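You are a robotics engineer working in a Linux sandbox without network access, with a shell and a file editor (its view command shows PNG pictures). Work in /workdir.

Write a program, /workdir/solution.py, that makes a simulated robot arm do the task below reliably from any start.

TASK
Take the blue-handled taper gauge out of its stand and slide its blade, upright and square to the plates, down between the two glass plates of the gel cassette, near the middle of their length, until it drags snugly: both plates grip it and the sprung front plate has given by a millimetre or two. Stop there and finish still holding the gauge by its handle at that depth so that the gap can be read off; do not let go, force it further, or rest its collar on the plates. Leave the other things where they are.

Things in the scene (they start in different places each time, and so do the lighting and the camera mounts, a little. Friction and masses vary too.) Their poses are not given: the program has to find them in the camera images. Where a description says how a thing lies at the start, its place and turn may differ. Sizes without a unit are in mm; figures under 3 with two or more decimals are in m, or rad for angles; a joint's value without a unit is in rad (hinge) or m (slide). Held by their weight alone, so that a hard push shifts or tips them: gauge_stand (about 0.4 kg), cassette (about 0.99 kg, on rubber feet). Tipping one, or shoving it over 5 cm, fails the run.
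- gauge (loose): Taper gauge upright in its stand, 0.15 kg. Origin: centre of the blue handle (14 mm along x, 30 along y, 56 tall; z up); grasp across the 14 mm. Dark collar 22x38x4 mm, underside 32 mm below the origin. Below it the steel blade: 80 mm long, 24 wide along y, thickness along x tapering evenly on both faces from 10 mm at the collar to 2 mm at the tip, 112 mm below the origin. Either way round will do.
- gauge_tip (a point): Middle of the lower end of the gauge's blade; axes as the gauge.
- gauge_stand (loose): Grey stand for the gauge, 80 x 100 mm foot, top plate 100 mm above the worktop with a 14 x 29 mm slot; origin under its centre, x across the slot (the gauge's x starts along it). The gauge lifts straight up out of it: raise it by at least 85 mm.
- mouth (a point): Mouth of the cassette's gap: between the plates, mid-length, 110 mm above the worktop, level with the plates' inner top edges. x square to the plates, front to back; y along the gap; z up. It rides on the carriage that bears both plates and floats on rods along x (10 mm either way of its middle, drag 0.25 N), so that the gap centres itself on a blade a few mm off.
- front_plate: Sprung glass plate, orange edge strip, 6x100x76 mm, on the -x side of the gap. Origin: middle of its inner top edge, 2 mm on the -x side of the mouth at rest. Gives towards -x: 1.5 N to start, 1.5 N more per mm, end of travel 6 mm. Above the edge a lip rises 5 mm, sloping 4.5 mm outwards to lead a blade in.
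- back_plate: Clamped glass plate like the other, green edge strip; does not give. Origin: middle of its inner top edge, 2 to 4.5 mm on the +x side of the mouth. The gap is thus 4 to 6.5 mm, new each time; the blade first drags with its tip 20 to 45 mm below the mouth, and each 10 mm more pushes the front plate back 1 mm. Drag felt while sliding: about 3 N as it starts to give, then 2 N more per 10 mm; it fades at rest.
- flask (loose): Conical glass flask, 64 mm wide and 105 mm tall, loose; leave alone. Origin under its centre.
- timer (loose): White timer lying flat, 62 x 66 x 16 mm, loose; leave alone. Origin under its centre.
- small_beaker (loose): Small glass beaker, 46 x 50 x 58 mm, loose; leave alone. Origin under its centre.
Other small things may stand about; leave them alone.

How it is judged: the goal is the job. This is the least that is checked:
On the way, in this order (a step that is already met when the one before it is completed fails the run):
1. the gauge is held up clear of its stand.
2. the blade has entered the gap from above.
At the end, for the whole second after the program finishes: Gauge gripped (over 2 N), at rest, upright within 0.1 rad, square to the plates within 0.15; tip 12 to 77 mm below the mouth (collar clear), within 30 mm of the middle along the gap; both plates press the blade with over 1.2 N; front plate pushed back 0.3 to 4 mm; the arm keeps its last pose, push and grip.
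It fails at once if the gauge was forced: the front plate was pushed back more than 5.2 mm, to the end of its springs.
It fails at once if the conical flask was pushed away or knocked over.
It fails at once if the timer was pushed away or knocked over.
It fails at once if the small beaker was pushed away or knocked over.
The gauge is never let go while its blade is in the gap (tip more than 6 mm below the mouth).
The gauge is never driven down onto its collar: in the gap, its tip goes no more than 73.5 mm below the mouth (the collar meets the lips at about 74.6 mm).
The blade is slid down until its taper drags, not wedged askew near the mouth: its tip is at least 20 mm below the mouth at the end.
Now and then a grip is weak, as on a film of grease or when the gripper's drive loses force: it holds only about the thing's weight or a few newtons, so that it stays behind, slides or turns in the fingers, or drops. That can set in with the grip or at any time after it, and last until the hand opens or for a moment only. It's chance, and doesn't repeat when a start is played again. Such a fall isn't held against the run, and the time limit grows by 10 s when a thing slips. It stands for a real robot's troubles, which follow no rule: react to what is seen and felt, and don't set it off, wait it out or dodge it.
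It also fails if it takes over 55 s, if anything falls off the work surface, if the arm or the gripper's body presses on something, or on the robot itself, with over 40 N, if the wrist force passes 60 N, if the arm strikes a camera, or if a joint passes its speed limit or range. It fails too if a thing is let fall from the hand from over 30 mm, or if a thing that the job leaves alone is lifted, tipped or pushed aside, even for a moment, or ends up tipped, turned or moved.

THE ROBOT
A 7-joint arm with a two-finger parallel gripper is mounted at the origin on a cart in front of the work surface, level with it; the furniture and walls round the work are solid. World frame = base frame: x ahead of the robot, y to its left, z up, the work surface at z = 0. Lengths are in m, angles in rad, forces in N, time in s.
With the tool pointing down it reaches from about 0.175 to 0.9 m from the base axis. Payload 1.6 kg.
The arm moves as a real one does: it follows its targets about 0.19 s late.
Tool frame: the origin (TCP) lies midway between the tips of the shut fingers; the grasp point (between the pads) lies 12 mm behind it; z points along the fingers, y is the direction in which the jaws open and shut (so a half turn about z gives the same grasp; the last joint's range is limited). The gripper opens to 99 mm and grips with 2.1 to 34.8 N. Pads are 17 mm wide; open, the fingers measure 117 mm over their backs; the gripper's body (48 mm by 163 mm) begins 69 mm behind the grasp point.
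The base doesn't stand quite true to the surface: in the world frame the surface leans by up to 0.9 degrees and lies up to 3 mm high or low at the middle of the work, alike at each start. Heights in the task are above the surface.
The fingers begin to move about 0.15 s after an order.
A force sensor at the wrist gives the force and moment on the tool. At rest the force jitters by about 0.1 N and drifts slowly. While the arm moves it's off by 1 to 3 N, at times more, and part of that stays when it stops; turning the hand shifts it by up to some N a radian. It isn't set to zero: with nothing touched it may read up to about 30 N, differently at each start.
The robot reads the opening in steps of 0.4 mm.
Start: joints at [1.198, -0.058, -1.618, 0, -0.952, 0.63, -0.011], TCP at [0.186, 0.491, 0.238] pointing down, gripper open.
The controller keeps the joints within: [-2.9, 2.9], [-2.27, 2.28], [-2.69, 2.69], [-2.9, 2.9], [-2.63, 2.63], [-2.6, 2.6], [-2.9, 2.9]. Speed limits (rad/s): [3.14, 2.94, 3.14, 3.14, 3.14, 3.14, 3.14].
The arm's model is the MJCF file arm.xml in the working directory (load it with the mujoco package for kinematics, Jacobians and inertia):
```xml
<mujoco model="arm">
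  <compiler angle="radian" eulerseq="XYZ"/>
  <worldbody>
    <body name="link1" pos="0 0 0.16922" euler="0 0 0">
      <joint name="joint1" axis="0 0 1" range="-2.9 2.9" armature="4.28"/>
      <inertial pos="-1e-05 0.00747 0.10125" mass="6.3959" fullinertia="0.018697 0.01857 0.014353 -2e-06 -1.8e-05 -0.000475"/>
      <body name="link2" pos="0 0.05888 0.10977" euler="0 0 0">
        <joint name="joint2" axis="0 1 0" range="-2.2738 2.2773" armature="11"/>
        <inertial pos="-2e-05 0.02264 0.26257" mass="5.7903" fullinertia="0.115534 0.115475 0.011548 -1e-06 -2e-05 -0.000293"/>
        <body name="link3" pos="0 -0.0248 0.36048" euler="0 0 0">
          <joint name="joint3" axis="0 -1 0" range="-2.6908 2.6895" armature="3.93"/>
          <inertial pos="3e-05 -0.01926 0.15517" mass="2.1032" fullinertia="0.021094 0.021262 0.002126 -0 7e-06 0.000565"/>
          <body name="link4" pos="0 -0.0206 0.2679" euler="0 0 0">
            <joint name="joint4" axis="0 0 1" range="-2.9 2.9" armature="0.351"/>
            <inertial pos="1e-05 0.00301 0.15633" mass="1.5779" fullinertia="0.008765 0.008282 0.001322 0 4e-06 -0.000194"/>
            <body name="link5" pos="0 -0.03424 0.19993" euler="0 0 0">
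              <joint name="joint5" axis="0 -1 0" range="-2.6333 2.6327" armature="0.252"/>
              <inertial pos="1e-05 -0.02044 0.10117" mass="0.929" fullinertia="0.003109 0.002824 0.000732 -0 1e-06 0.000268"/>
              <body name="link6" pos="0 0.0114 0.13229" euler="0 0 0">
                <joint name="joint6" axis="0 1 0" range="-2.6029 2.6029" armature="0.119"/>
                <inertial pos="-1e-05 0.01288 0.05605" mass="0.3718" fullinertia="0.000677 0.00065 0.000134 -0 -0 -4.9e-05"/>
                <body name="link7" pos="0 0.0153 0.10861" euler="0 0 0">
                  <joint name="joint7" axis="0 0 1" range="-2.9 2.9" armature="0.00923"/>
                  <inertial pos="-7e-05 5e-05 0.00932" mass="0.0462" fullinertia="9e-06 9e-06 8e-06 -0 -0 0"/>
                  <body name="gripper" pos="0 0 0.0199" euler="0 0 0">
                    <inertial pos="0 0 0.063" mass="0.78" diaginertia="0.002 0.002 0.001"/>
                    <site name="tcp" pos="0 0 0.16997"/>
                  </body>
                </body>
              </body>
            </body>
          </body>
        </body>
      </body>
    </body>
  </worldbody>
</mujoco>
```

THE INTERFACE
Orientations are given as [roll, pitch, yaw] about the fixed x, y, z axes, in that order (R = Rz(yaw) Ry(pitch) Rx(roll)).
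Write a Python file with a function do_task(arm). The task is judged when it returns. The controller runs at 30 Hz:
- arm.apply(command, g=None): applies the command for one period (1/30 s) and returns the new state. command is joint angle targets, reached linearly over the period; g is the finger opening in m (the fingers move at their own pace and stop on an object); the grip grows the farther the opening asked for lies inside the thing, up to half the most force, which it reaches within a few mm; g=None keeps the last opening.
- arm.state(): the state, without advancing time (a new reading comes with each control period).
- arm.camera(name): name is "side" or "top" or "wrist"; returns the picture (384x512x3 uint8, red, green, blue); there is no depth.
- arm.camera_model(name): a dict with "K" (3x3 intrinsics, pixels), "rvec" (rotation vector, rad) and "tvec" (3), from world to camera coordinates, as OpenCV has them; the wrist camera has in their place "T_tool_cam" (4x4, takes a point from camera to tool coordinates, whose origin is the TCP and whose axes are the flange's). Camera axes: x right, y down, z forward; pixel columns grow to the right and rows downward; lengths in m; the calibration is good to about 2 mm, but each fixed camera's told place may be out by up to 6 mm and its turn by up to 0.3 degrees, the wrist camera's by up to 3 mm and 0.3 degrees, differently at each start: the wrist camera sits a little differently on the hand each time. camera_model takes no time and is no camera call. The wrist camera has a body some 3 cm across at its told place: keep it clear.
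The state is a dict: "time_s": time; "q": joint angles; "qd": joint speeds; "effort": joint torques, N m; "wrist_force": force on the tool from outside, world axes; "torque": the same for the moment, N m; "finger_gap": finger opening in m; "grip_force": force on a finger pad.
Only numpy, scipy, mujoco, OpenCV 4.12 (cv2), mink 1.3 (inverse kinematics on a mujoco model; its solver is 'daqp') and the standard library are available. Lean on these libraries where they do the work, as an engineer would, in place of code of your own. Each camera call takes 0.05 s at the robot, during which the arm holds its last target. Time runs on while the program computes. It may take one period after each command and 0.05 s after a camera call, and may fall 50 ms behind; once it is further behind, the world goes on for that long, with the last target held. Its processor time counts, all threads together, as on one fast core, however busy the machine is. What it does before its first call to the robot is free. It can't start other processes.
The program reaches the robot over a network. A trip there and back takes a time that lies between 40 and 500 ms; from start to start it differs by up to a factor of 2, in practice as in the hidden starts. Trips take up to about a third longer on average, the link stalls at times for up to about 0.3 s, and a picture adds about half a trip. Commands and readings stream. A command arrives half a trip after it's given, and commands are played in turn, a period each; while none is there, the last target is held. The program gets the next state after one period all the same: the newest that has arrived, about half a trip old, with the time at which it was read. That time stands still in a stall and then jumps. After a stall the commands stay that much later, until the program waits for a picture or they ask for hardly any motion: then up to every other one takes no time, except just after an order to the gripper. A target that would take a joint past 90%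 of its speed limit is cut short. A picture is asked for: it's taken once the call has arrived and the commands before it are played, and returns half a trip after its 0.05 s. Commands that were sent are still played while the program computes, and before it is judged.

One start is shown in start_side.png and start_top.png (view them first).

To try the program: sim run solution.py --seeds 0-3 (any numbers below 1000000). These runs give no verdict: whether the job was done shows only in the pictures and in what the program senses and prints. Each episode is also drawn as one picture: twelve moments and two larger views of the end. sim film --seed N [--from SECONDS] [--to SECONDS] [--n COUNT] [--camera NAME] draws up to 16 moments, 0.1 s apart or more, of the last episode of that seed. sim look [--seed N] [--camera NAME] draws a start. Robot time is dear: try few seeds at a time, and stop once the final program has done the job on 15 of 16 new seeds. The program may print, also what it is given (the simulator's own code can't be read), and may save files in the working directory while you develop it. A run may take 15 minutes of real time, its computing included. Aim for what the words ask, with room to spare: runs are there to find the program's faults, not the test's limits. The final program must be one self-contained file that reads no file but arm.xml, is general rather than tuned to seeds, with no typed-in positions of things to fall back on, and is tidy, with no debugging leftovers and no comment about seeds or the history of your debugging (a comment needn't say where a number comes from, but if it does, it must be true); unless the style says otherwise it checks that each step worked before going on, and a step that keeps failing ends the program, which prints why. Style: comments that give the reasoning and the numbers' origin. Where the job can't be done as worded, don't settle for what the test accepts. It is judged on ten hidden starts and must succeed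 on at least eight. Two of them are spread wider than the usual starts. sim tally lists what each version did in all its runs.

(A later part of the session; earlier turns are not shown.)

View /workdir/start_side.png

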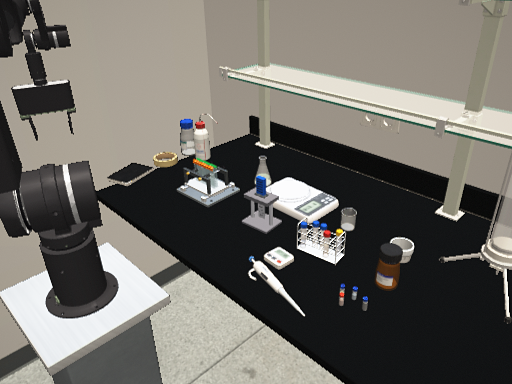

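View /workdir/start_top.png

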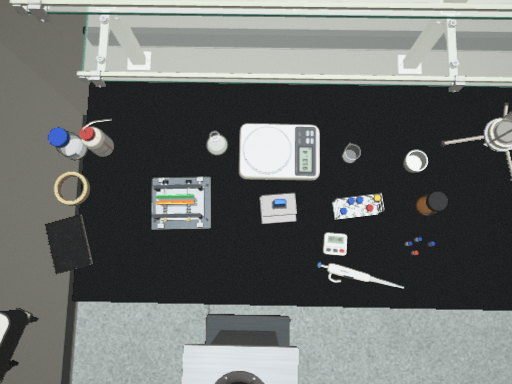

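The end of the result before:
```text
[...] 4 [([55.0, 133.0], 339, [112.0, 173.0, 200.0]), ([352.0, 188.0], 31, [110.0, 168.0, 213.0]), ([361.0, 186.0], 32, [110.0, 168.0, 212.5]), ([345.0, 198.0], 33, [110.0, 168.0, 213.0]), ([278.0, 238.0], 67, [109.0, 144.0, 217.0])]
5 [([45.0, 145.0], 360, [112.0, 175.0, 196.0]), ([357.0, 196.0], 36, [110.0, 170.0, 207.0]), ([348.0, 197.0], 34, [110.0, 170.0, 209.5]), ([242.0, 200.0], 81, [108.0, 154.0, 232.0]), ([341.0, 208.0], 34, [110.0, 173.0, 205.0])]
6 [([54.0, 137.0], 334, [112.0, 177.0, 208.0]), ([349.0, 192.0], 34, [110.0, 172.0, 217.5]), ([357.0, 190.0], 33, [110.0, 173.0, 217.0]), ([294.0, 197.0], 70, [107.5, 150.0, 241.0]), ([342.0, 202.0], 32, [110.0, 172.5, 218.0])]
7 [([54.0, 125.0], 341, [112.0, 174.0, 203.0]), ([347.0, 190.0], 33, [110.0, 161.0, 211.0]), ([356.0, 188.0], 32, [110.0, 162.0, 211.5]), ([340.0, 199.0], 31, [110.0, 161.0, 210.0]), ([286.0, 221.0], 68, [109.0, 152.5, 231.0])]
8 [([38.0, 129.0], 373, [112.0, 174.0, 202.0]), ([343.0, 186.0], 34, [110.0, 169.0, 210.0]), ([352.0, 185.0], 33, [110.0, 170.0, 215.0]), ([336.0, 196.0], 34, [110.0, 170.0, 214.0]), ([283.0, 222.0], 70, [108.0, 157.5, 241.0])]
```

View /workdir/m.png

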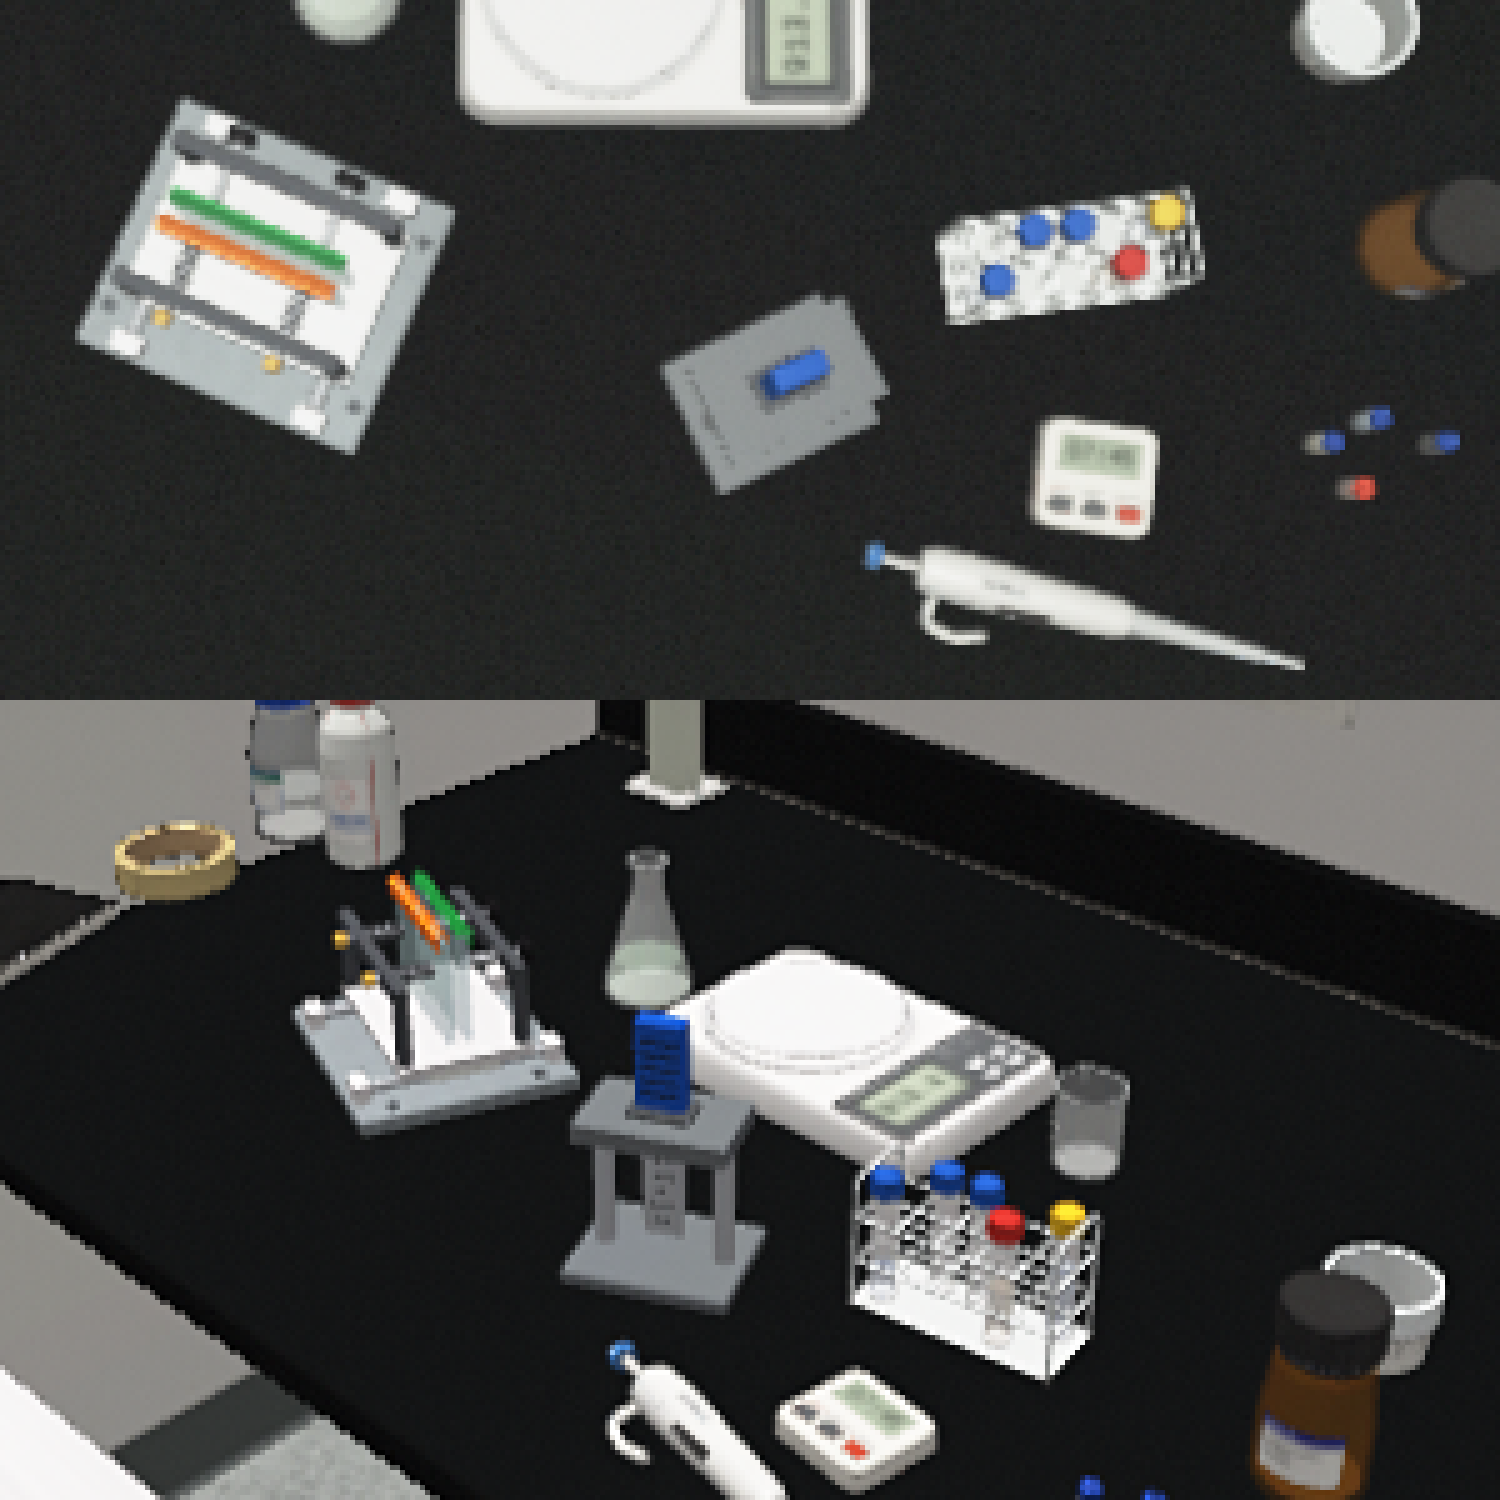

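```bash
cd /workdir; cat > base.py <<'E'
import cv2, mink, mujoco
import numpy as np
from scipy.optimize import least_squares
from scipy.spatial.transform import Rotation
cv2.setNumThreads(1)
DT=1/30
def rot_z(a): return Rotation.from_euler('z',a).as_matrix()
def frame(R,p):
    T=np.eye(4);T[:3,:3]=R;T[:3,3]=p;return T
def apply(T,P): return np.asarray(P)@T[:3,:3].T+T[:3,3]
def hand_rot(yaw):
    # jaws along heading yaw
    return rot_z(yaw)@np.array([[0,-1,0],[-1,0,0],[0,0,-1.]])
class Robot:
    def __init__(s,arm):
        s.arm=arm
        s.model=mujoco.MjModel.from_xml_path('arm.xml'); s.data=mujoco.MjData(s.model)
        s.conf=mink.Configuration(s.model)
        s.task=mink.FrameTask('tcp','site',1.0,0.5)
        s.posture=mink.PostureTask(s.model,1e-3)
        s.s=arm.state(); s.q=np.array(s.s['q']); s.q0=s.q.copy(); s.T=s.fk(s.q); s.log=[]
    def fk(s,q):
        s.data.qpos[:]=q; mujoco.mj_kinematics(s.model,s.data)
        return frame(s.data.site_xmat[0].reshape(3,3),s.data.site_xpos[0])
    def ik(s,T):
        s.conf.update(s.q); s.task.set_target(mink.SE3.from_matrix(T)); s.posture.set_target(s.q)
        for _ in range(3):
            s.conf.integrate_inplace(mink.solve_ik(s.conf,[s.task,s.posture],1.0,'daqp',1e-8),1.0)
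        return s.conf.q.copy()
    def step(s,T=None,g=None):
        if T is not None: s.q=s.ik(T); s.T=T
        s.s=s.arm.apply(s.q,g); s.log.append((s.T.copy(),s.q.copy(),s.s))
    def move(s,T,v=0.35,w=1.3,g=None):
        A=s.T; rv=Rotation.from_matrix(T[:3,:3]@A[:3,:3].T).as_rotvec(); d=T[:3,3]-A[:3,3]
        L=np.linalg.norm(d)
        dur=max(1.875*L/v,1.875*np.linalg.norm(rv)/w,np.sqrt(5.8*L/1.0),.2); n=int(np.ceil(dur/DT))
        for i in range(1,n+1):
            u=i/n;u=u**3*(10-15*u+6*u*u)
            s.step(frame(Rotation.from_rotvec(rv*u).as_matrix()@A[:3,:3],A[:3,3]+u*d),g)
    def wait(s,t,g=None):
        for _ in range(round(t/DT)): s.step(g=g)
    def snap(s,name):
        im=s.arm.camera(name); s.s=s.arm.state(); m=s.arm.camera_model(name)
        return dict(name=name,im=im,m=m,s=s.s,T=s.fk(s.s['q']),Tc=s.T.copy())
def campose(v):
    m=v['m']
    if 'T_tool_cam' in m: return v['T']@m['T_tool_cam']
    return np.linalg.inv(frame(cv2.Rodrigues(np.array(m['rvec']))[0],m['tvec']))
def back(v,uv,z):
    C=campose(v);uv=np.atleast_2d(uv); d=np.c_[uv,np.ones(len(uv))]@np.linalg.inv(v['m']['K']).T@C[:3,:3].T
    return C[:3,3]+d*((z-C[2,3])/d[:,2])[:,None]
def blobs(im,lo,hi,amin):
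    k=cv2.inRange(cv2.cvtColor(im,cv2.COLOR_RGB2HSV),lo,hi);n,l,st,c=cv2.connectedComponentsWithStats(k)
    return [np.argwhere(l==j)[:,::-1].astype(float) for j in range(1,n) if st[j,4]>=amin]
def axes(P):
    c=P.mean(0);w,V=np.linalg.eigh(np.cov(P[:,:2].T));return c,np.sqrt(12*w[::-1]),V[:,1]
def coarse(top):
    O=[axes(back(top,b,.113)) for b in blobs(top['im'],(5,120,120),(22,255,255),30)]
    G=[axes(back(top,b,.113)) for b in blobs(top['im'],(50,90,70),(85,255,255),30)]
    o,g=min(((o,g) for o in O for g in G),key=lambda p:np.linalg.norm(p[0][0]-p[1][0])+abs(p[0][1][0]-.1)+abs(p[1][1][0]-.1))
    n=np.array([g[2][1],-g[2][0]]);n*=np.sign(n@(g[0]-o[0])[:2])
    B=[axes(back(top,b,.155)) for b in blobs(top['im'],(95,100,70),(130,255,255),30)]
    b=min(B,key=lambda b:np.abs(b[1]-[.033,.015]).sum())
    m=np.array([b[2][1],-b[2][0]]);m*=np.sign(m[0])
    return (o[0]+g[0])/2,np.arctan2(n[1],n[0]),b[0],np.arctan2(m[1],m[0])
E
cat base.py > p1.py; cat >> p1.py <<'E'
import pickle,time
def do_task(arm):
    r=Robot(arm);V=[r.snap('top'),r.snap('side')]
    c,cy,g,gy=coarse(V[0]);print(c,cy,g,gy)
    def go(p,yaw,z,dx=0,dy=0):
        R=hand_rot(yaw); r.move(frame(R,np.r_[p[:2],z]+R@[dx,dy,0])); r.wait(.5); V.append(r.snap('wrist'));print(r.s['time_s'],(V[-1]['T']-r.T)[:3,3]*1e3,r.s['q'])
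    go(c,cy,.24);go(c,cy,.17,.04);go(c,cy,.17,.04,.05);go(c,cy,.17,.04,-.06);go(c,cy,.17,.1);go(c,cy,.24)
    go(g,gy,.24);go(g,gy,.19,.04);go(g,gy,.19,.04,.05);go(g,gy,.19)
    r.wait(1,g=.03);V.append(r.snap('wrist'))
    r.wait(1,g=.0);V.append(r.snap('wrist'))
    pickle.dump((V,r.log),open('d/p1_%d.pkl'%(time.time()%100000),'wb'))
E
python -c "
from base import *
print(np.linalg.det(hand_rot(0)))"; sim run p1.py --seeds 0; ls d
```

```text
1.0
seed 0: ran (24.23 s, 0.18 s of it while the program computed)
  peaks (forces smoothed over 0.04 s; joint_speed as a share of its limit): {'wrist_N': 0.67, 'joint_speed': 0.51}
  printed:
    /workdir/p1.py:56: RuntimeWarning: invalid value encountered in sqrt
      c=P.mean(0);w,V=np.linalg.eigh(np.cov(P[:,:2].T));return c,np.sqrt(12*w[::-1]),V[:,1]
    [0.54013633 0.1211087  0.113     ] -0.3904512680459183 [ 0.46863437 -0.159013    0.155     ] 0.4543572731384952
    4.3667 [-0.06323116  0.09276887  0.03100067] [ 2.09978949e-01  1.45049565e-02 -1.54749198e+00  6.64250722e-05
     -9.26146342e-01  6.53414682e-01 -9.70514542e-01]
    5.9583 [0.14249248 0.17233172 0.19433411] [ 1.47960958e-01 -4.19208628e-03 -1.69901554e+00  6.53363776e-05
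     -8.98747835e-01  5.47699874e-01 -1.03260374e+00]
    7.45 [ 0.07530857 -0.17907327 -0.37867578] [ 1.99876315e-01 -1.11676755e-01 -1.79839702e+00 -1.85076703e-04
     -9.38068081e-01  5.17534513e-01 -9.80252137e-01]
    9.15 [-0.1725122   0.11946532  0.3044065 ] [ 9.53126078e-02  1.25952329e-01 -1.56924525e+00 -8.92114542e-05
     -8.54454375e-01  5.91533401e-01 -1.08529240e+00]
    10.7917 [ 0.14271074  0.12145691 -0.32785681] [ 4.53362505e-02 -7.69670017e-02 -1.76740545e+00  6.45862649e-05
     -9.25216660e-01  5.26523884e-01 -1.13516610e+00]
    12.5667 [-0.13078542 -0.20913002 -0.04543125] [ 2.09472076e-01  1.43715067e-02 -1.54773500e+00  6.46612577e-05
     -9.26358703e-01  6.53261875e-01 -9.70529467e-01]
    15.025 [ 0.0246779   0.24466214 -0.00452217] [-3.38696033e-01 -1.35797123e-01 -1.68379110e+00  6.60434031e-05
     -9.82422865e-01  6.11285532e-01 -2.36416963e+00]
    16.5917 [0.01703448 0.13545032 0.35988941] [-3.92491956e-01 -3.81210195e-02 -1.69195062e+00  6.27231538e-05
     -9.20456684e-01  5.66687956e-01 -2.41784351e+00]
    18.0833 [ 0.06273616  0.02040057 -0.20932518] [-4.68655299e-01 -1.19917133e-01 -1.76647862e+00 -2.29572386e-04
     -9.51143484e-01  5.44283573e-01 -2.49408357e+00]
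    19.6333 [-0.06191192 -0.10703752 -0.00115822] [-3.39539466e-01 -1.12261102e-01 -1.75941628e+00  2.06957332e-04
     -9.48089669e-01  5.46352798e-01 -2.36429494e+00]
seed 0 drawn, picture: /workdir/pics/film_2_0.png
1 run
p0.pkl
p1_17716.pkl
```

```bash
cd /workdir; python -c "
import cv2,numpy as np,pickle,glob
V,L=pickle.load(open(glob.glob('d/p1_*')[0],'rb'))
im=[v['im'][:,:,::-1] for v in V[2:]]
cv2.imwrite('m.png',np.vstack([np.hstack(im[i*3:i*3+3]) for i in range(4)]))
print([v['s']['finger_gap'] for v in V])
np.set_printoptions(precision=2,suppress=True)
for v in V: print(v['s']['wrist_force'],v['s']['torque'])
"; python -c "import matplotlib"
```

View /workdir/m.png

```text
[0.09906, 0.09906, 0.09906, 0.09906, 0.09906, 0.09906, 0.09906, 0.09906, 0.09906, 0.09906, 0.09906, 0.09906, 0.030099, 0.000381]
[  3.81   7.31 -12.51] [ 0.33 -0.04  0.08]
[  3.67   7.6  -12.39] [ 0.32 -0.03  0.08]
[  3.95   7.72 -12.59] [ 0.34 -0.04  0.08]
[  3.92   7.75 -12.69] [ 0.34 -0.04  0.08]
[  4.3    7.41 -12.35] [ 0.34 -0.04  0.09]
[  3.93   7.37 -12.49] [ 0.33 -0.03  0.09]
[  3.86   7.39 -12.43] [ 0.33 -0.05  0.09]
[  4.01   7.67 -12.65] [ 0.34 -0.04  0.08]
[ -1.17   6.39 -12.43] [0.2  0.15 0.06]
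[ -1.25   6.3  -12.51] [0.21 0.15 0.06]
[ -0.92   6.52 -12.62] [0.21 0.15 0.06]
[ -0.94   6.66 -12.41] [0.21 0.16 0.06]
[ -1.12   6.42 -12.3 ] [0.2  0.15 0.06]
[ -0.95   6.52 -12.35] [0.2  0.15 0.06]
Traceback (most recent call last):
  File "<string>", line 1, in <module>
    import matplotlib
ModuleNotFoundError: No module named 'matplotlib'
```

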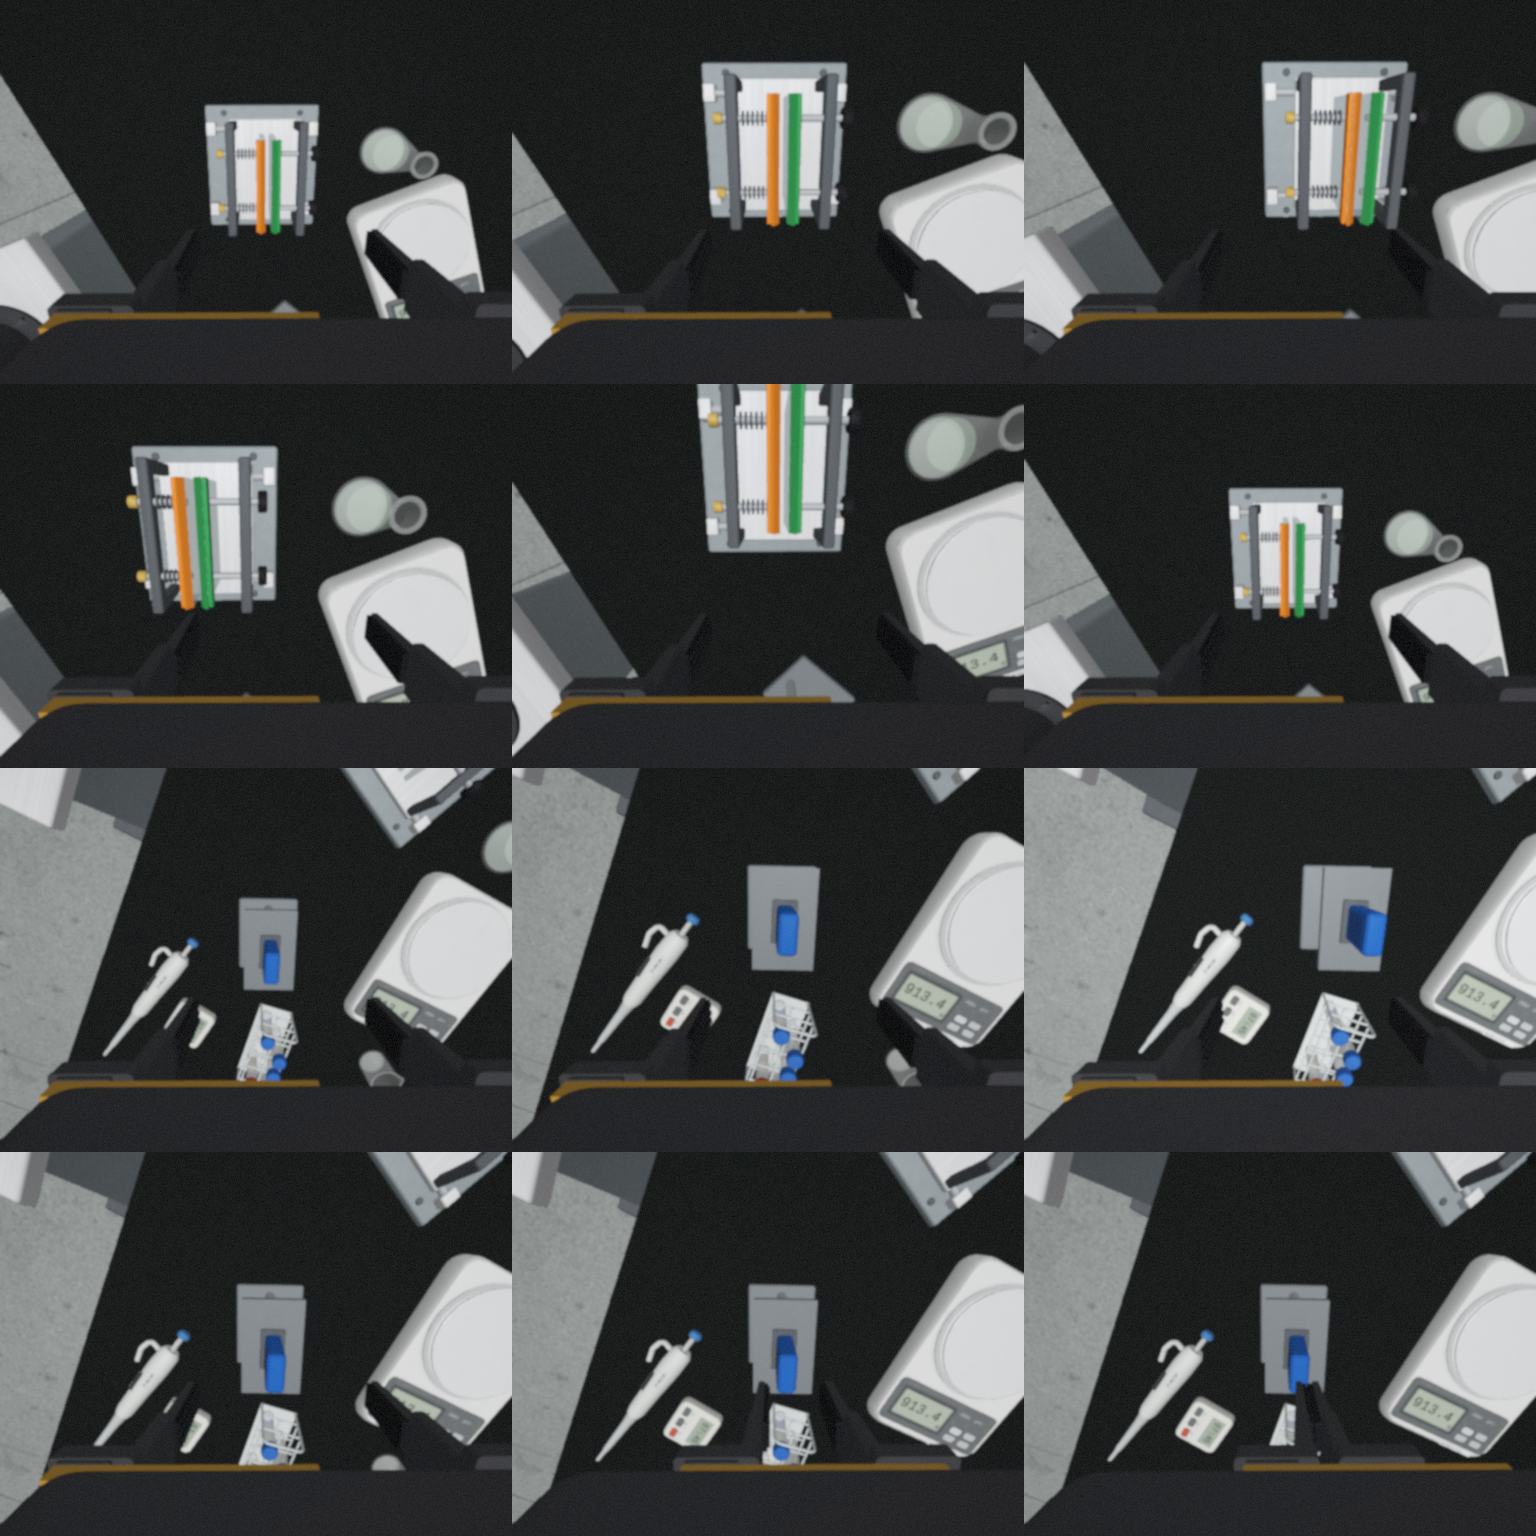

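```bash
cd /workdir; python -c "
import cv2,numpy as np,pickle,glob
V,L=pickle.load(open(glob.glob('d/p1_*')[0],'rb'))
im=[v['im'][:,:,::-1] for v in V[2:]]
z=lambda i,x,y,w,h,f:cv2.resize(im[i][y:y+h,x:x+w],None,fx=f,fy=f,interpolation=cv2.INTER_CUBIC)
a=np.hstack([z(1,230,80,80,160,6),z(2,300,80,80,160,6),z(3,155,80,80,160,6)])
b=np.hstack([z(7,245,120,60,80,8),z(8,310,120,60,80,8),z(9,245,170,60,80,8)])
cv2.imwrite('m.png',np.vstack([a,b]))
print(im[1][160,250:295].T)
print(im[7][170,258:292].T)
print(im[7][130:195,275].T)
"
```

View /workdir/m.png

```text
[[224 223 221 215 187 140  86  58  48  42  36  43  33  38  34  53 113 169
  204 214 204 190 182 177 170 150 117  87  76  75  75  74  77  79  82  93
   98 126 172 204 216 219 219 219 219]
 [221 221 219 215 197 172 157 148 139 130 125 125 117 115 114 118 144 181
  205 213 202 188 179 174 173 164 151 143 140 140 140 139 143 145 152 161
  163 168 185 205 214 218 218 217 217]
 [220 218 218 218 218 223 230 230 223 215 210 207 198 197 195 194 200 206
  213 213 199 182 171 166 159 135  98  64  50  45  48  47  51  51  53  62
   70 112 167 201 213 217 217 217 216]]
[[129 117 109 106 102  91  90 121 153 174 183 188 195 196 195 196 196 196
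  196 196 197 197 196 196 190 183 174 156 145 147 147 148 148 147]
 [124 112 103 101  97  83  63  65  80  95  99 103 110 112 108 112 108 113
  111 110 112 111 110 112 106  99 100 109 128 139 143 143 144 143]
 [118 105 100  97  95  79  53  35  34  40  43  42  49  52  46  49  45  49
   48  47  53  46  49  46  46  39  57  86 118 132 138 136 138 137]]
[[146 134 118 110 112 116 115 120 120 122 121 125 124 126 138 158 175 187
  194 196 199 199 200 199 198 199 199 199 199 199 197 197 198 197 197 196
  196 197 196 197 196 195 196 195 195 195 195 194 194 194 194 194 194 195
  191 186 177 162 146 144 143 144 144 141 143]
 [141 130 113 104 108 107 101  88  70  65  62  65  64  63  71  86  94 104
  111 111 116 116 116 113 115 116 115 115 114 115 114 113 112 112 111 110
  111 111 111 112 113 109 111 110 108 109 109 108 108 110 108 107 108 109
  105 101 101 104 119 134 140 140 139 137 138]
 [136 124 108 100 103 101  92  73  43  25  25  28  24  25  30  36  41  48
   50  49  53  52  53  52  51  56  52  53  55  53  52  49  51  49  48  47
   50  48  46  48  49  49  47  46  46  47  45  45  45  47  48  45  46  48
   41  43  52  75 104 128 133 133 134 132 132]]
```

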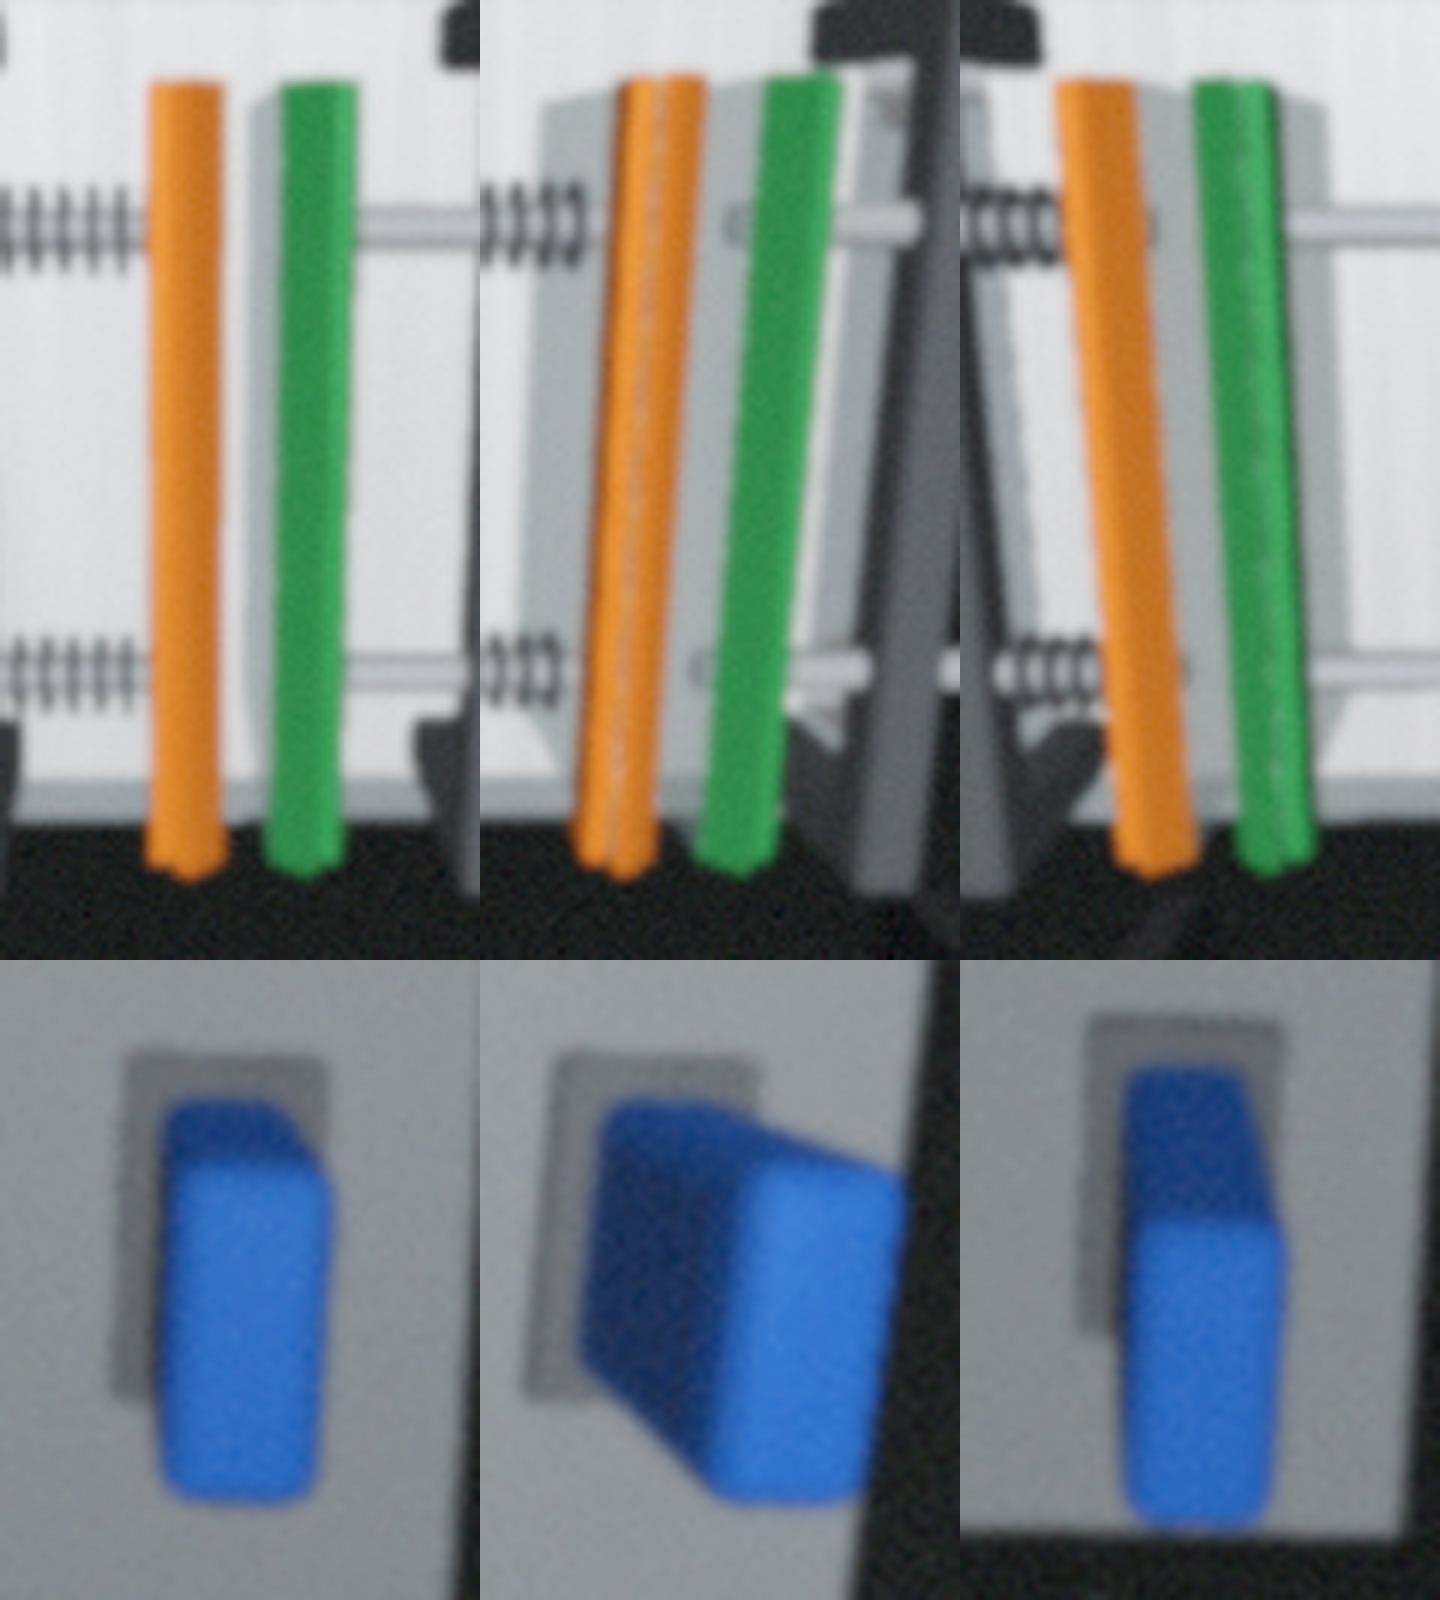

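```bash
cd /workdir; cat > fit0.py <<'E'
from base import *
import pickle,glob,sys
np.set_printoptions(precision=2,suppress=True,linewidth=160)
def chroma(im,c):
    r,g,b=cv2.split(im.astype(np.float32))
    return {'o':np.minimum(r-b,2.0*(r-g)),'g':g-np.maximum(r,b),'b':b-r}[c] if c!='o' else np.where(r>g,r-b,0)
def project(v,P):
    Q=apply(np.linalg.inv(v['C']),P)@v['m']['K'].T;return Q[:,:2]/Q[:,2:]
def outline(v,c,P):
    uv=project(v,P);lo=np.clip(uv.min(0)-15,0,[511,383]).astype(int);hi=np.clip(uv.max(0)+15,0,[512,384]).astype(int)
    ch=chroma(v['im'][lo[1]:hi[1],lo[0]:hi[0]],c)
    ch=cv2.GaussianBlur(ch,(0,0),.5)
    f=ch-np.maximum(.5*cv2.dilate(ch,np.ones((5,5))),20)
    f=cv2.resize(f,None,fx=4,fy=4,interpolation=cv2.INTER_LINEAR)
    cs,_=cv2.findContours((f>0).astype(np.uint8),cv2.RETR_EXTERNAL,cv2.CHAIN_APPROX_NONE)
    k=max(cs,key=cv2.contourArea)[::5,0]
    return (k+.5)/4-.5+lo
def dist(uv,pts):
    h=uv[cv2.convexHull(uv.astype(np.float32),returnPoints=False)[:,0]]
    e=np.roll(h,-1,0)-h;n=np.c_[e[:,1],-e[:,0]]/np.linalg.norm(e,axis=1)[:,None]
    return (pts@n.T-(n*h).sum(1)).max(1)+.125
def lip(side,gap,sh):
    sec=[(0,0),(4.5,5),(sh[0],sh[1]),(sh[0],sh[1]-sh[2]),(sh[4],sh[5])]
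    return np.array([(side*(gap/2+x),y,z) for x,z in sec for y in(-sh[3],sh[3])])/1e3
def handle(r,s=(7,15,28)):
    return np.array([(a*(s[0]-r*i),b*(s[1]-r*j),c*(s[2]-r*k)) for a in(-1,1) for b in (-1,1) for c in (-1,1) for i,j,k in((0,1,1),(1,0,1),(1,1,0),(.3,.3,1),(.3,1,.3),(1,.3,.3))])/1e3
def pose(x): return frame(Rotation.from_euler('xyz',x[3:6],degrees=True).as_matrix(),x[:3]/1e3)
if __name__=='__main__':
    V,L=pickle.load(open(glob.glob('d/p1_*')[0],'rb'))
    for v in V: v['C']=campose(v)
    c,cy,g,gy=coarse(V[0])
    x0=np.r_[c*1e3,0,0,np.degrees(cy),5,8,0,4,50,6,4]
    W=[V[i] for i in(2,3,4,5,7)]
    pts=[[outline(v,k,apply(pose(x0),lip(s,5,x0[7:]))) for k,s in(('o',-1),('g',1))] for v in W]
    def res(x,cat=True):
        r=[dist(project(v,apply(pose(x),lip(s,x[6],x[7:]))),p) for v,pp in zip(W,pts) for p,s in zip(pp,(-1,1))]
        return np.concatenate(r+[(x-x0)*.05]) if cat else r
    o=least_squares(res,x0,loss='soft_l1',f_scale=.3);print(o.x,[ (round(r.mean(),2),round(r.std(),2)) for r in res(o.x,0)])
    sh=o.x[7:]
    for v,pp in zip(W,pts):
        f=lambda x:np.concatenate([dist(project(v,apply(pose(np.r_[x[:3],o.x[3:5],x[3]]),lip(s,x[4],sh))),p) for p,s in zip(pp,(-1,1))])
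        q=least_squares(f,o.x[[0,1,2,5,6]],loss='soft_l1',f_scale=.3);print(q.x,q.fun.std())
    x0=np.r_[g[:2]*1e3,132,0,0,np.degrees(gy),2,7,15,28]
    W=V[8:12];pts=[outline(v,'b',apply(pose(x0),handle(2))) for v in W]
    f=lambda x:np.concatenate([dist(project(v,apply(pose(x),handle(x[6],x[7:]))),p) for v,p in zip(W,pts)])
    o=least_squares(f,x0,loss='soft_l1',f_scale=.3);print(o.x,o.fun.std())
    for v,p in zip(W,pts):
        f=lambda x:dist(project(v,apply(pose(np.r_[x[:3],0,0,x[3]]),handle(o.x[6]))),p)
        q=least_squares(f,o.x[[0,1,2,5]],loss='soft_l1',f_scale=.3);print(q.x,q.fun.std())
    for T,q,s in L[60:260:3]: print(round(s['time_s'],2),T[:3,3]*1e3,s['wrist_force'],s['torque'])
E
python fit0.py
```

```text
[535.31 118.25 114.52   0.19  -1.41 -22.21   7.22   8.65   1.68   6.81  50.16   5.88   3.9 ] [(np.float64(-0.1), np.float64(0.45)), (np.float64(-0.05), np.float64(0.36)), (np.float64(0.03), np.float64(0.38)), (np.float64(0.04), np.float64(0.3)), (np.float64(0.2), np.float64(0.3)), (np.float64(0.05), np.float64(0.39)), (np.float64(0.27), np.float64(0.35)), (np.float64(-0.05), np.float64(0.24)), (np.float64(-0.13), np.float64(0.6)), (np.float64(-0.06), np.float64(0.36))]
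[534.95 117.63 112.87 -22.17   7.43] 0.3797718711942806
[535.27 118.24 114.39 -22.25   7.32] 0.33283104785201345
[535.29 118.57 115.3  -22.23   7.05] 0.3255227378262095
[535.42 118.17 114.69 -22.17   7.1 ] 0.33691484804396965
[535.03 118.1  112.85 -22.13   7.51] 0.42334932864429853
[ 468.65 -161.48  132.61    0.05   -0.77   24.03    2.54    6.59   14.4    31.02] 0.36531197514207525
[ 469.63 -163.51  127.12   25.35] 0.41882613179854267
[ 469.3  -162.63  127.45   24.56] 0.5819238001537371
[ 468.92 -161.62  133.1    23.96] 0.4665349265242113
[ 469.54 -162.66  130.04   25.47] 0.603527091840239
2.72 [497.6  165.5  239.81] [  4.23   8.68 -13.28] [ 0.33 -0.04  0.08]
2.82 [510.89 151.63 239.87] [  4.31   7.59 -12.64] [ 0.32 -0.05  0.08]
2.92 [521.52 140.53 239.92] [  4.97   7.21 -12.71] [ 0.32 -0.05  0.08]
3.01 [529.52 132.19 239.95] [  3.27   6.5  -12.17] [ 0.32 -0.05  0.08]
3.11 [535.   126.46 239.98] [  4.74   8.18 -12.51] [ 0.31 -0.05  0.09]
3.2 [538.27 123.06 239.99] [  3.82   6.94 -12.58] [ 0.32 -0.05  0.08]
3.33 [539.77 121.49 240.  ] [  4.64   6.71 -12.7 ] [ 0.32 -0.05  0.08]
3.42 [540.13 121.12 240.  ] [  3.77   7.25 -12.35] [ 0.32 -0.06  0.09]
3.52 [540.14 121.11 240.  ] [  4.51   7.41 -12.99] [ 0.33 -0.05  0.08]
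3.62 [540.14 121.11 240.  ] [  3.89   7.31 -12.87] [ 0.32 -0.04  0.08]
3.72 [540.14 121.11 240.  ] [  3.9    7.58 -12.7 ] [ 0.33 -0.05  0.08]
3.82 [540.14 121.11 240.  ] [  4.29   7.63 -12.48] [ 0.33 -0.05  0.08]
3.92 [540.14 121.11 240.  ] [  3.91   7.58 -12.86] [ 0.33 -0.04  0.08]
4.42 [540.02 120.83 239.48] [  3.91   7.67 -12.45] [ 0.34 -0.04  0.08]
4.52 [538.75 117.73 233.6 ] [  3.78   7.62 -12.7 ] [ 0.34 -0.04  0.08]
4.6 [535.8  110.56 220.04] [  4.04   7.76 -12.59] [ 0.34 -0.04  0.08]
4.72 [531.85 100.97 201.88] [  4.11   7.71 -12.66] [ 0.34 -0.04  0.08]
4.83 [528.11  91.88 184.69] [  3.98   7.62 -12.25] [ 0.34 -0.04  0.08]
4.92 [525.69  86.   173.56] [  4.22   7.83 -11.83] [ 0.35 -0.06  0.08]
5.03 [524.93  84.16 170.07] [  4.39   7.55 -12.26] [ 0.34 -0.06  0.08]
5.12 [524.91  84.12 170.  ] [  2.92   7.44 -12.87] [ 0.34 -0.05  0.08]
5.22 [524.91  84.12 170.  ] [  4.56   6.8  -12.43] [ 0.32 -0.05  0.08]
5.33 [524.91  84.12 170.  ] [  3.84   7.15 -13.07] [ 0.32 -0.03  0.08]
5.42 [524.91  84.12 170.  ] [  3.82   7.53 -13.21] [ 0.31 -0.04  0.08]
5.53 [524.91  84.12 170.  ] [  4.11   7.31 -12.69] [ 0.32 -0.05  0.09]
6.03 [524.29  84.38 170.  ] [  4.15   7.63 -12.34] [ 0.33 -0.04  0.08]
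6.13 [517.73  87.08 170.  ] [  3.96   7.53 -12.43] [ 0.34 -0.04  0.08]
6.23 [504.34  92.59 170.  ] [  3.97   7.57 -12.31] [ 0.34 -0.04  0.08]
6.33 [489.76  98.59 170.  ] [  4.1    7.28 -12.35] [ 0.33 -0.05  0.08]
6.42 [480.59 102.36 170.  ] [  4.16   7.29 -12.79] [ 0.32 -0.07  0.09]
6.53 [478.68 103.15 170.  ] [  4.19   6.84 -12.74] [ 0.32 -0.08  0.08]
6.6 [478.68 103.15 170.  ] [  4.26   6.94 -12.6 ] [ 0.32 -0.07  0.08]
6.72 [478.68 103.15 170.  ] [  4.05   7.08 -12.18] [ 0.34 -0.03  0.08]
6.83 [478.68 103.15 170.  ] [  4.07   7.56 -12.3 ] [ 0.35 -0.01  0.09]
6.92 [478.68 103.15 170.  ] [  3.44   7.53 -12.14] [ 0.34 -0.02  0.07]
7.03 [478.68 103.15 170.  ] [  4.26   7.01 -12.62] [ 0.34 -0.05  0.08]
7.52 [480.31 102.48 170.  ] [  4.23   7.4  -12.48] [ 0.34 -0.05  0.09]
7.64 [489.2   98.82 170.  ] [  4.31   7.62 -12.41] [ 0.33 -0.05  0.09]
7.72 [506.67  91.63 170.  ] [  4.01   7.38 -12.42] [ 0.34 -0.05  0.08]
7.84 [529.54  82.22 170.  ] [  4.29   7.48 -12.39] [ 0.33 -0.06  0.07]
7.94 [552.4  72.8 170. ] [  3.46   7.95 -12.37] [ 0.35 -0.01  0.08]
8.03 [569.87  65.62 170.  ] [  3.28   7.69 -12.8 ] [0.36 0.01 0.08]
8.15 [578.76  61.95 170.  ] [  2.91   7.43 -12.38] [ 0.35 -0.    0.08]
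8.22 [580.4   61.28 170.  ] [  3.46   7.81 -11.86] [ 0.34 -0.02  0.08]
8.34 [580.4   61.28 170.  ] [  3.78   7.12 -11.55] [ 0.32 -0.05  0.08]
8.44 [580.4   61.28 170.  ] [  3.88   7.11 -12.47] [ 0.32 -0.08  0.08]
8.55 [580.4   61.28 170.  ] [  4.45   7.18 -12.78] [ 0.31 -0.09  0.08]
8.65 [580.4   61.28 170.  ] [  4.19   6.79 -12.92] [ 0.32 -0.05  0.09]
8.74 [580.4   61.28 170.  ] [  4.06   7.35 -12.31] [ 0.33 -0.05  0.08]
9.27 [578.79  60.62 170.  ] [  4.17   7.5  -12.33] [ 0.33 -0.04  0.08]
9.36 [570.3   57.07 170.  ] [  3.81   7.64 -12.54] [ 0.33 -0.04  0.08]
9.45 [554.29  50.4  170.  ] [  3.95   7.48 -12.54] [ 0.34 -0.04  0.08]
9.56 [534.6   42.19 170.  ] [  4.17   7.78 -12.37] [ 0.33 -0.05  0.08]
9.62 [516.8   34.77 170.  ] [  4.67   7.74 -12.  ] [ 0.35 -0.07  0.08]
9.75 [505.59  30.1  170.  ] [  4.32   7.32 -12.44] [ 0.34 -0.07  0.08]
9.84 [502.14  28.66 170.  ] [  4.58   7.76 -12.11] [ 0.34 -0.08  0.08]
9.95 [502.08  28.63 170.  ] [  4.03   7.88 -12.71] [ 0.34 -0.05  0.08]
10.07 [502.08  28.63 170.  ] [  3.92   7.67 -12.83] [ 0.32 -0.02  0.08]
10.13 [502.08  28.63 170.  ] [  4.06   7.41 -13.23] [ 0.32 -0.02  0.08]
10.26 [502.08  28.63 170.  ] [  3.17   7.5  -12.53] [ 0.32 -0.01  0.09]
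10.36 [502.08  28.63 170.  ] [  4.03   7.11 -12.3 ] [ 0.32 -0.03  0.08]
10.84 [502.23  29.01 170.28] [  4.17   7.55 -12.41] [ 0.33 -0.04  0.07]
10.94 [504.06  33.46 173.65] [  4.16   7.43 -12.32] [ 0.33 -0.04  0.09]
11.07 [508.68  44.67 182.14] [  4.1    7.74 -12.45] [ 0.33 -0.05  0.08]
11.16 [515.7   61.74 195.06] [  3.81   7.56 -12.32] [ 0.33 -0.05  0.08]
11.23 [523.84  81.51 210.03] [  4.04   7.56 -12.72] [ 0.3  -0.04  0.08]
11.36 [531.41  99.91 223.95] [  3.57   6.81 -12.81] [ 0.3  -0.03  0.08]
/workdir/base.py:56: RuntimeWarning: invalid value encountered in sqrt
  c=P.mean(0);w,V=np.linalg.eigh(np.cov(P[:,:2].T));return c,np.sqrt(12*w[::-1]),V[:,1]
```

```bash
cd /workdir; sed -i 's/r,g,b=cv2.split(im.astype(np.float32))/r,g,b=cv2.split(255*(im.astype(np.float32)\/255)**GAM)/; s/^def chroma/import os\nGAM=float(os.environ.get("GAM",2.2));K1=float(os.environ.get("K1",0))\ndef chroma/; s/np.ones((5,5))),20)/np.ones((5,5))),4)/; /for T,q,s in L/d; s/Q=apply(np.linalg.inv(v\[.C.\]),P)@/Q=apply(np.linalg.inv(v["C"]),P);Q=Q\/Q[:,2:];Q[:,:2]*=1+K1*(Q[:,:2]**2).sum(1)[:,None];Q=Q@/' fit0.py; for k in 0 -0.08 0.08; do K1=$k python fit0.py 2>/dev/null| sed 's/np.float64//g'; echo; done
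python -c "
import cv2,numpy as np,pickle,glob
V,L=pickle.load(open(glob.glob('d/p1_*')[0],'rb'))
for i in (8,9,2):
  im=cv2.GaussianBlur(V[i]['im'][:,:,1].astype(float),(0,0),1);P=[]
  for y in range(5,280,4):
    r=im[y,:200];k=np.where((r[:-1]>70)&(r[1:]<=70))[0]
    if len(k): P.append((y,k[0]+(r[k[0]]-70)/(r[k[0]]-r[k[0]+1])))
  P=np.array(P);print(len(P),np.round(P[:,1]-np.polyval(np.polyfit(*P.T,1),P[:,0]),1))
"
```

```text
[535.53 118.75 114.49   0.35  -1.42 -22.21   6.57   9.26   1.53   3.48  49.91   5.96   3.94] [((-0.05), (0.24)), ((-0.06), (0.17)), ((0.01), (0.19)), ((-0.07), (0.16)), ((0.12), (0.21)), ((-0.02), (0.22)), ((0.18), (0.2)), ((-0.07), (0.19)), ((-0.02), (0.35)), ((-0.07), (0.23))]
[535.29 118.39 113.59 -22.19   6.74] 0.17159703178702615
[535.48 118.67 114.37 -22.25   6.58] 0.17370376284498773
[535.53 119.06 115.15 -22.23   6.44] 0.18387404794082618
[535.63 118.64 114.74 -22.19   6.5 ] 0.22221855101886454
[535.35 118.81 113.42 -22.16   6.77] 0.19088389650245485
[ 473.46 -163.87  102.59   -3.09   -5.17   27.02    0.02   22.42   34.04    6.57] 6.3251453144687195
[ 444.53 -124.71  254.08   10.19] 5.307373295918752
[ 455.46 -146.55  218.85   15.64] 4.960076167361782
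[ 439.66 -157.74  195.31   27.25] 8.596686781824248
[ 447.76 -132.54  232.35   24.57] 7.153329914756923

[535.77 119.32 116.66   1.41  -4.39 -22.3    6.59   9.11   2.77   5.82  49.97   6.     4.  ] [((-0.09), (0.28)), ((-0.0), (0.22)), ((-0.03), (0.22)), ((-0.01), (0.21)), ((0.21), (0.26)), ((-0.03), (0.35)), ((0.17), (0.23)), ((-0.13), (0.22)), ((-0.06), (0.35)), ((-0.01), (0.26))]
[535.42 118.62 115.05 -22.25   6.8 ] 0.19264175599044986
[535.68 119.15 116.3  -22.34   6.6 ] 0.19867509916509224
[535.69 120.   118.16 -22.33   6.41] 0.2378156152937788
[536.   119.36 117.12 -22.3    6.56] 0.25014948942394993
[535.49 119.07 114.95 -22.23   6.83] 0.20789791579957764
[ 472.58 -162.95  106.98   -1.35   -3.76   26.92   -0.     22.05   33.64    7.34] 6.254113120918895
[ 468.51 -164.52  132.      7.46] 6.128680588892181
[ 472.87 -161.5   107.97   18.53] 2.8922094180495215
[ 472.66 -162.91  127.     18.64] 9.480510590970907
[ 472.16 -161.74  114.74   17.55] 7.051599528616897

[536.92 122.12 112.14  -0.85   0.05 -22.22   6.58   9.35   0.59   1.56  54.11   5.83   3.79] [((-0.14), (0.59)), ((-0.15), (0.57)), ((-0.16), (0.88)), ((-0.19), (0.8)), ((-0.05), (0.91)), ((-0.16), (0.89)), ((0.03), (0.89)), ((-0.2), (0.86)), ((-0.13), (0.64)), ((-0.18), (0.58))]
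[536.11 119.93 107.5  -22.22   7.02] 0.5698049188682891
[536.65 121.2  110.41 -22.25   6.76] 0.835722895121806
[536.78 123.15 114.04 -22.23   6.38] 0.9034499678128831
[537.79 122.77 114.26 -22.18   6.3 ] 0.8763434232877461
[536.19 120.44 107.48 -22.19   7.04] 0.576926293338446
[ 473.49 -163.91  102.87   -2.28   -5.68   27.07   -0.     22.36   34.49    4.36] 6.367857105342711
[ 468.36 -156.01  133.75    9.03] 3.6818876110139844
[ 473.29 -158.87  107.82   23.2 ] 3.6271216280321275
[ 441.3  -158.29  190.7    27.58] 8.435404798151266
[ 473.42 -163.39  102.99   26.94] 6.884644357175401

69 [-0.8 -1.  -0.8 -0.7 -0.8 -0.8 -0.8 -0.8 -0.9 -0.8 -0.9 -1.  -1.  -1.
 -0.5  0.  -0.1  0.4  1.1  1.1  1.1  1.   1.1  1.   1.1  1.   1.1  1.1
  1.   0.9  0.7  0.6  0.6  0.5  0.6  0.5  0.5  0.5  0.4  0.5  0.4  0.4
  0.4  0.4  0.4  0.4 -0.  -0.1 -0.  -0.1 -0.2 -0.1 -0.1 -0.1 -0.1 -0.2
 -0.3 -0.2 -0.3 -0.3 -0.4 -0.6 -0.6 -0.7 -0.7 -0.6 -0.7 -0.7 -0.8]
69 [-1.3 -1.5 -1.6 -1.5 -1.4 -1.4 -1.3 -0.4 -0.4 -0.3 -0.4  0.4  0.9  0.8
  0.7  0.9  0.8  0.8  0.8  0.7  0.8  0.6  0.5  0.7  0.6  0.5  0.7  0.6
  0.4  0.5  0.5  0.4  0.4  0.4  0.5  0.3  0.2  0.4  0.4  0.2  0.3  0.2
  0.1  0.2 -0.   0.1  0.1  0.   0.2 -0.  -0.1  0.1 -0.1 -0.1 -0.2 -0.2
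 -0.3 -0.1 -0.3 -0.3 -0.3 -0.6 -0.3 -0.6 -0.7 -0.4 -0.5 -0.6 -0.5]
51 [-0.7 -1.  -0.6 -0.5 -0.5 -0.5 -0.6 -0.3 -0.3 -0.3 -0.  -0.2  0.   0.1
 -0.2  0.1  0.1  0.3  0.4  0.3  0.4  0.7  0.5  0.6  0.9  0.8  1.   0.8
  0.9  0.9  1.2  1.3  1.2  0.7 -0.  -0.  -0.4 -0.7 -0.8 -0.8 -0.6 -0.6
 -0.6 -0.7 -0.5 -0.3 -0.6 -0.3 -0.4 -0.4 -0.1]
```

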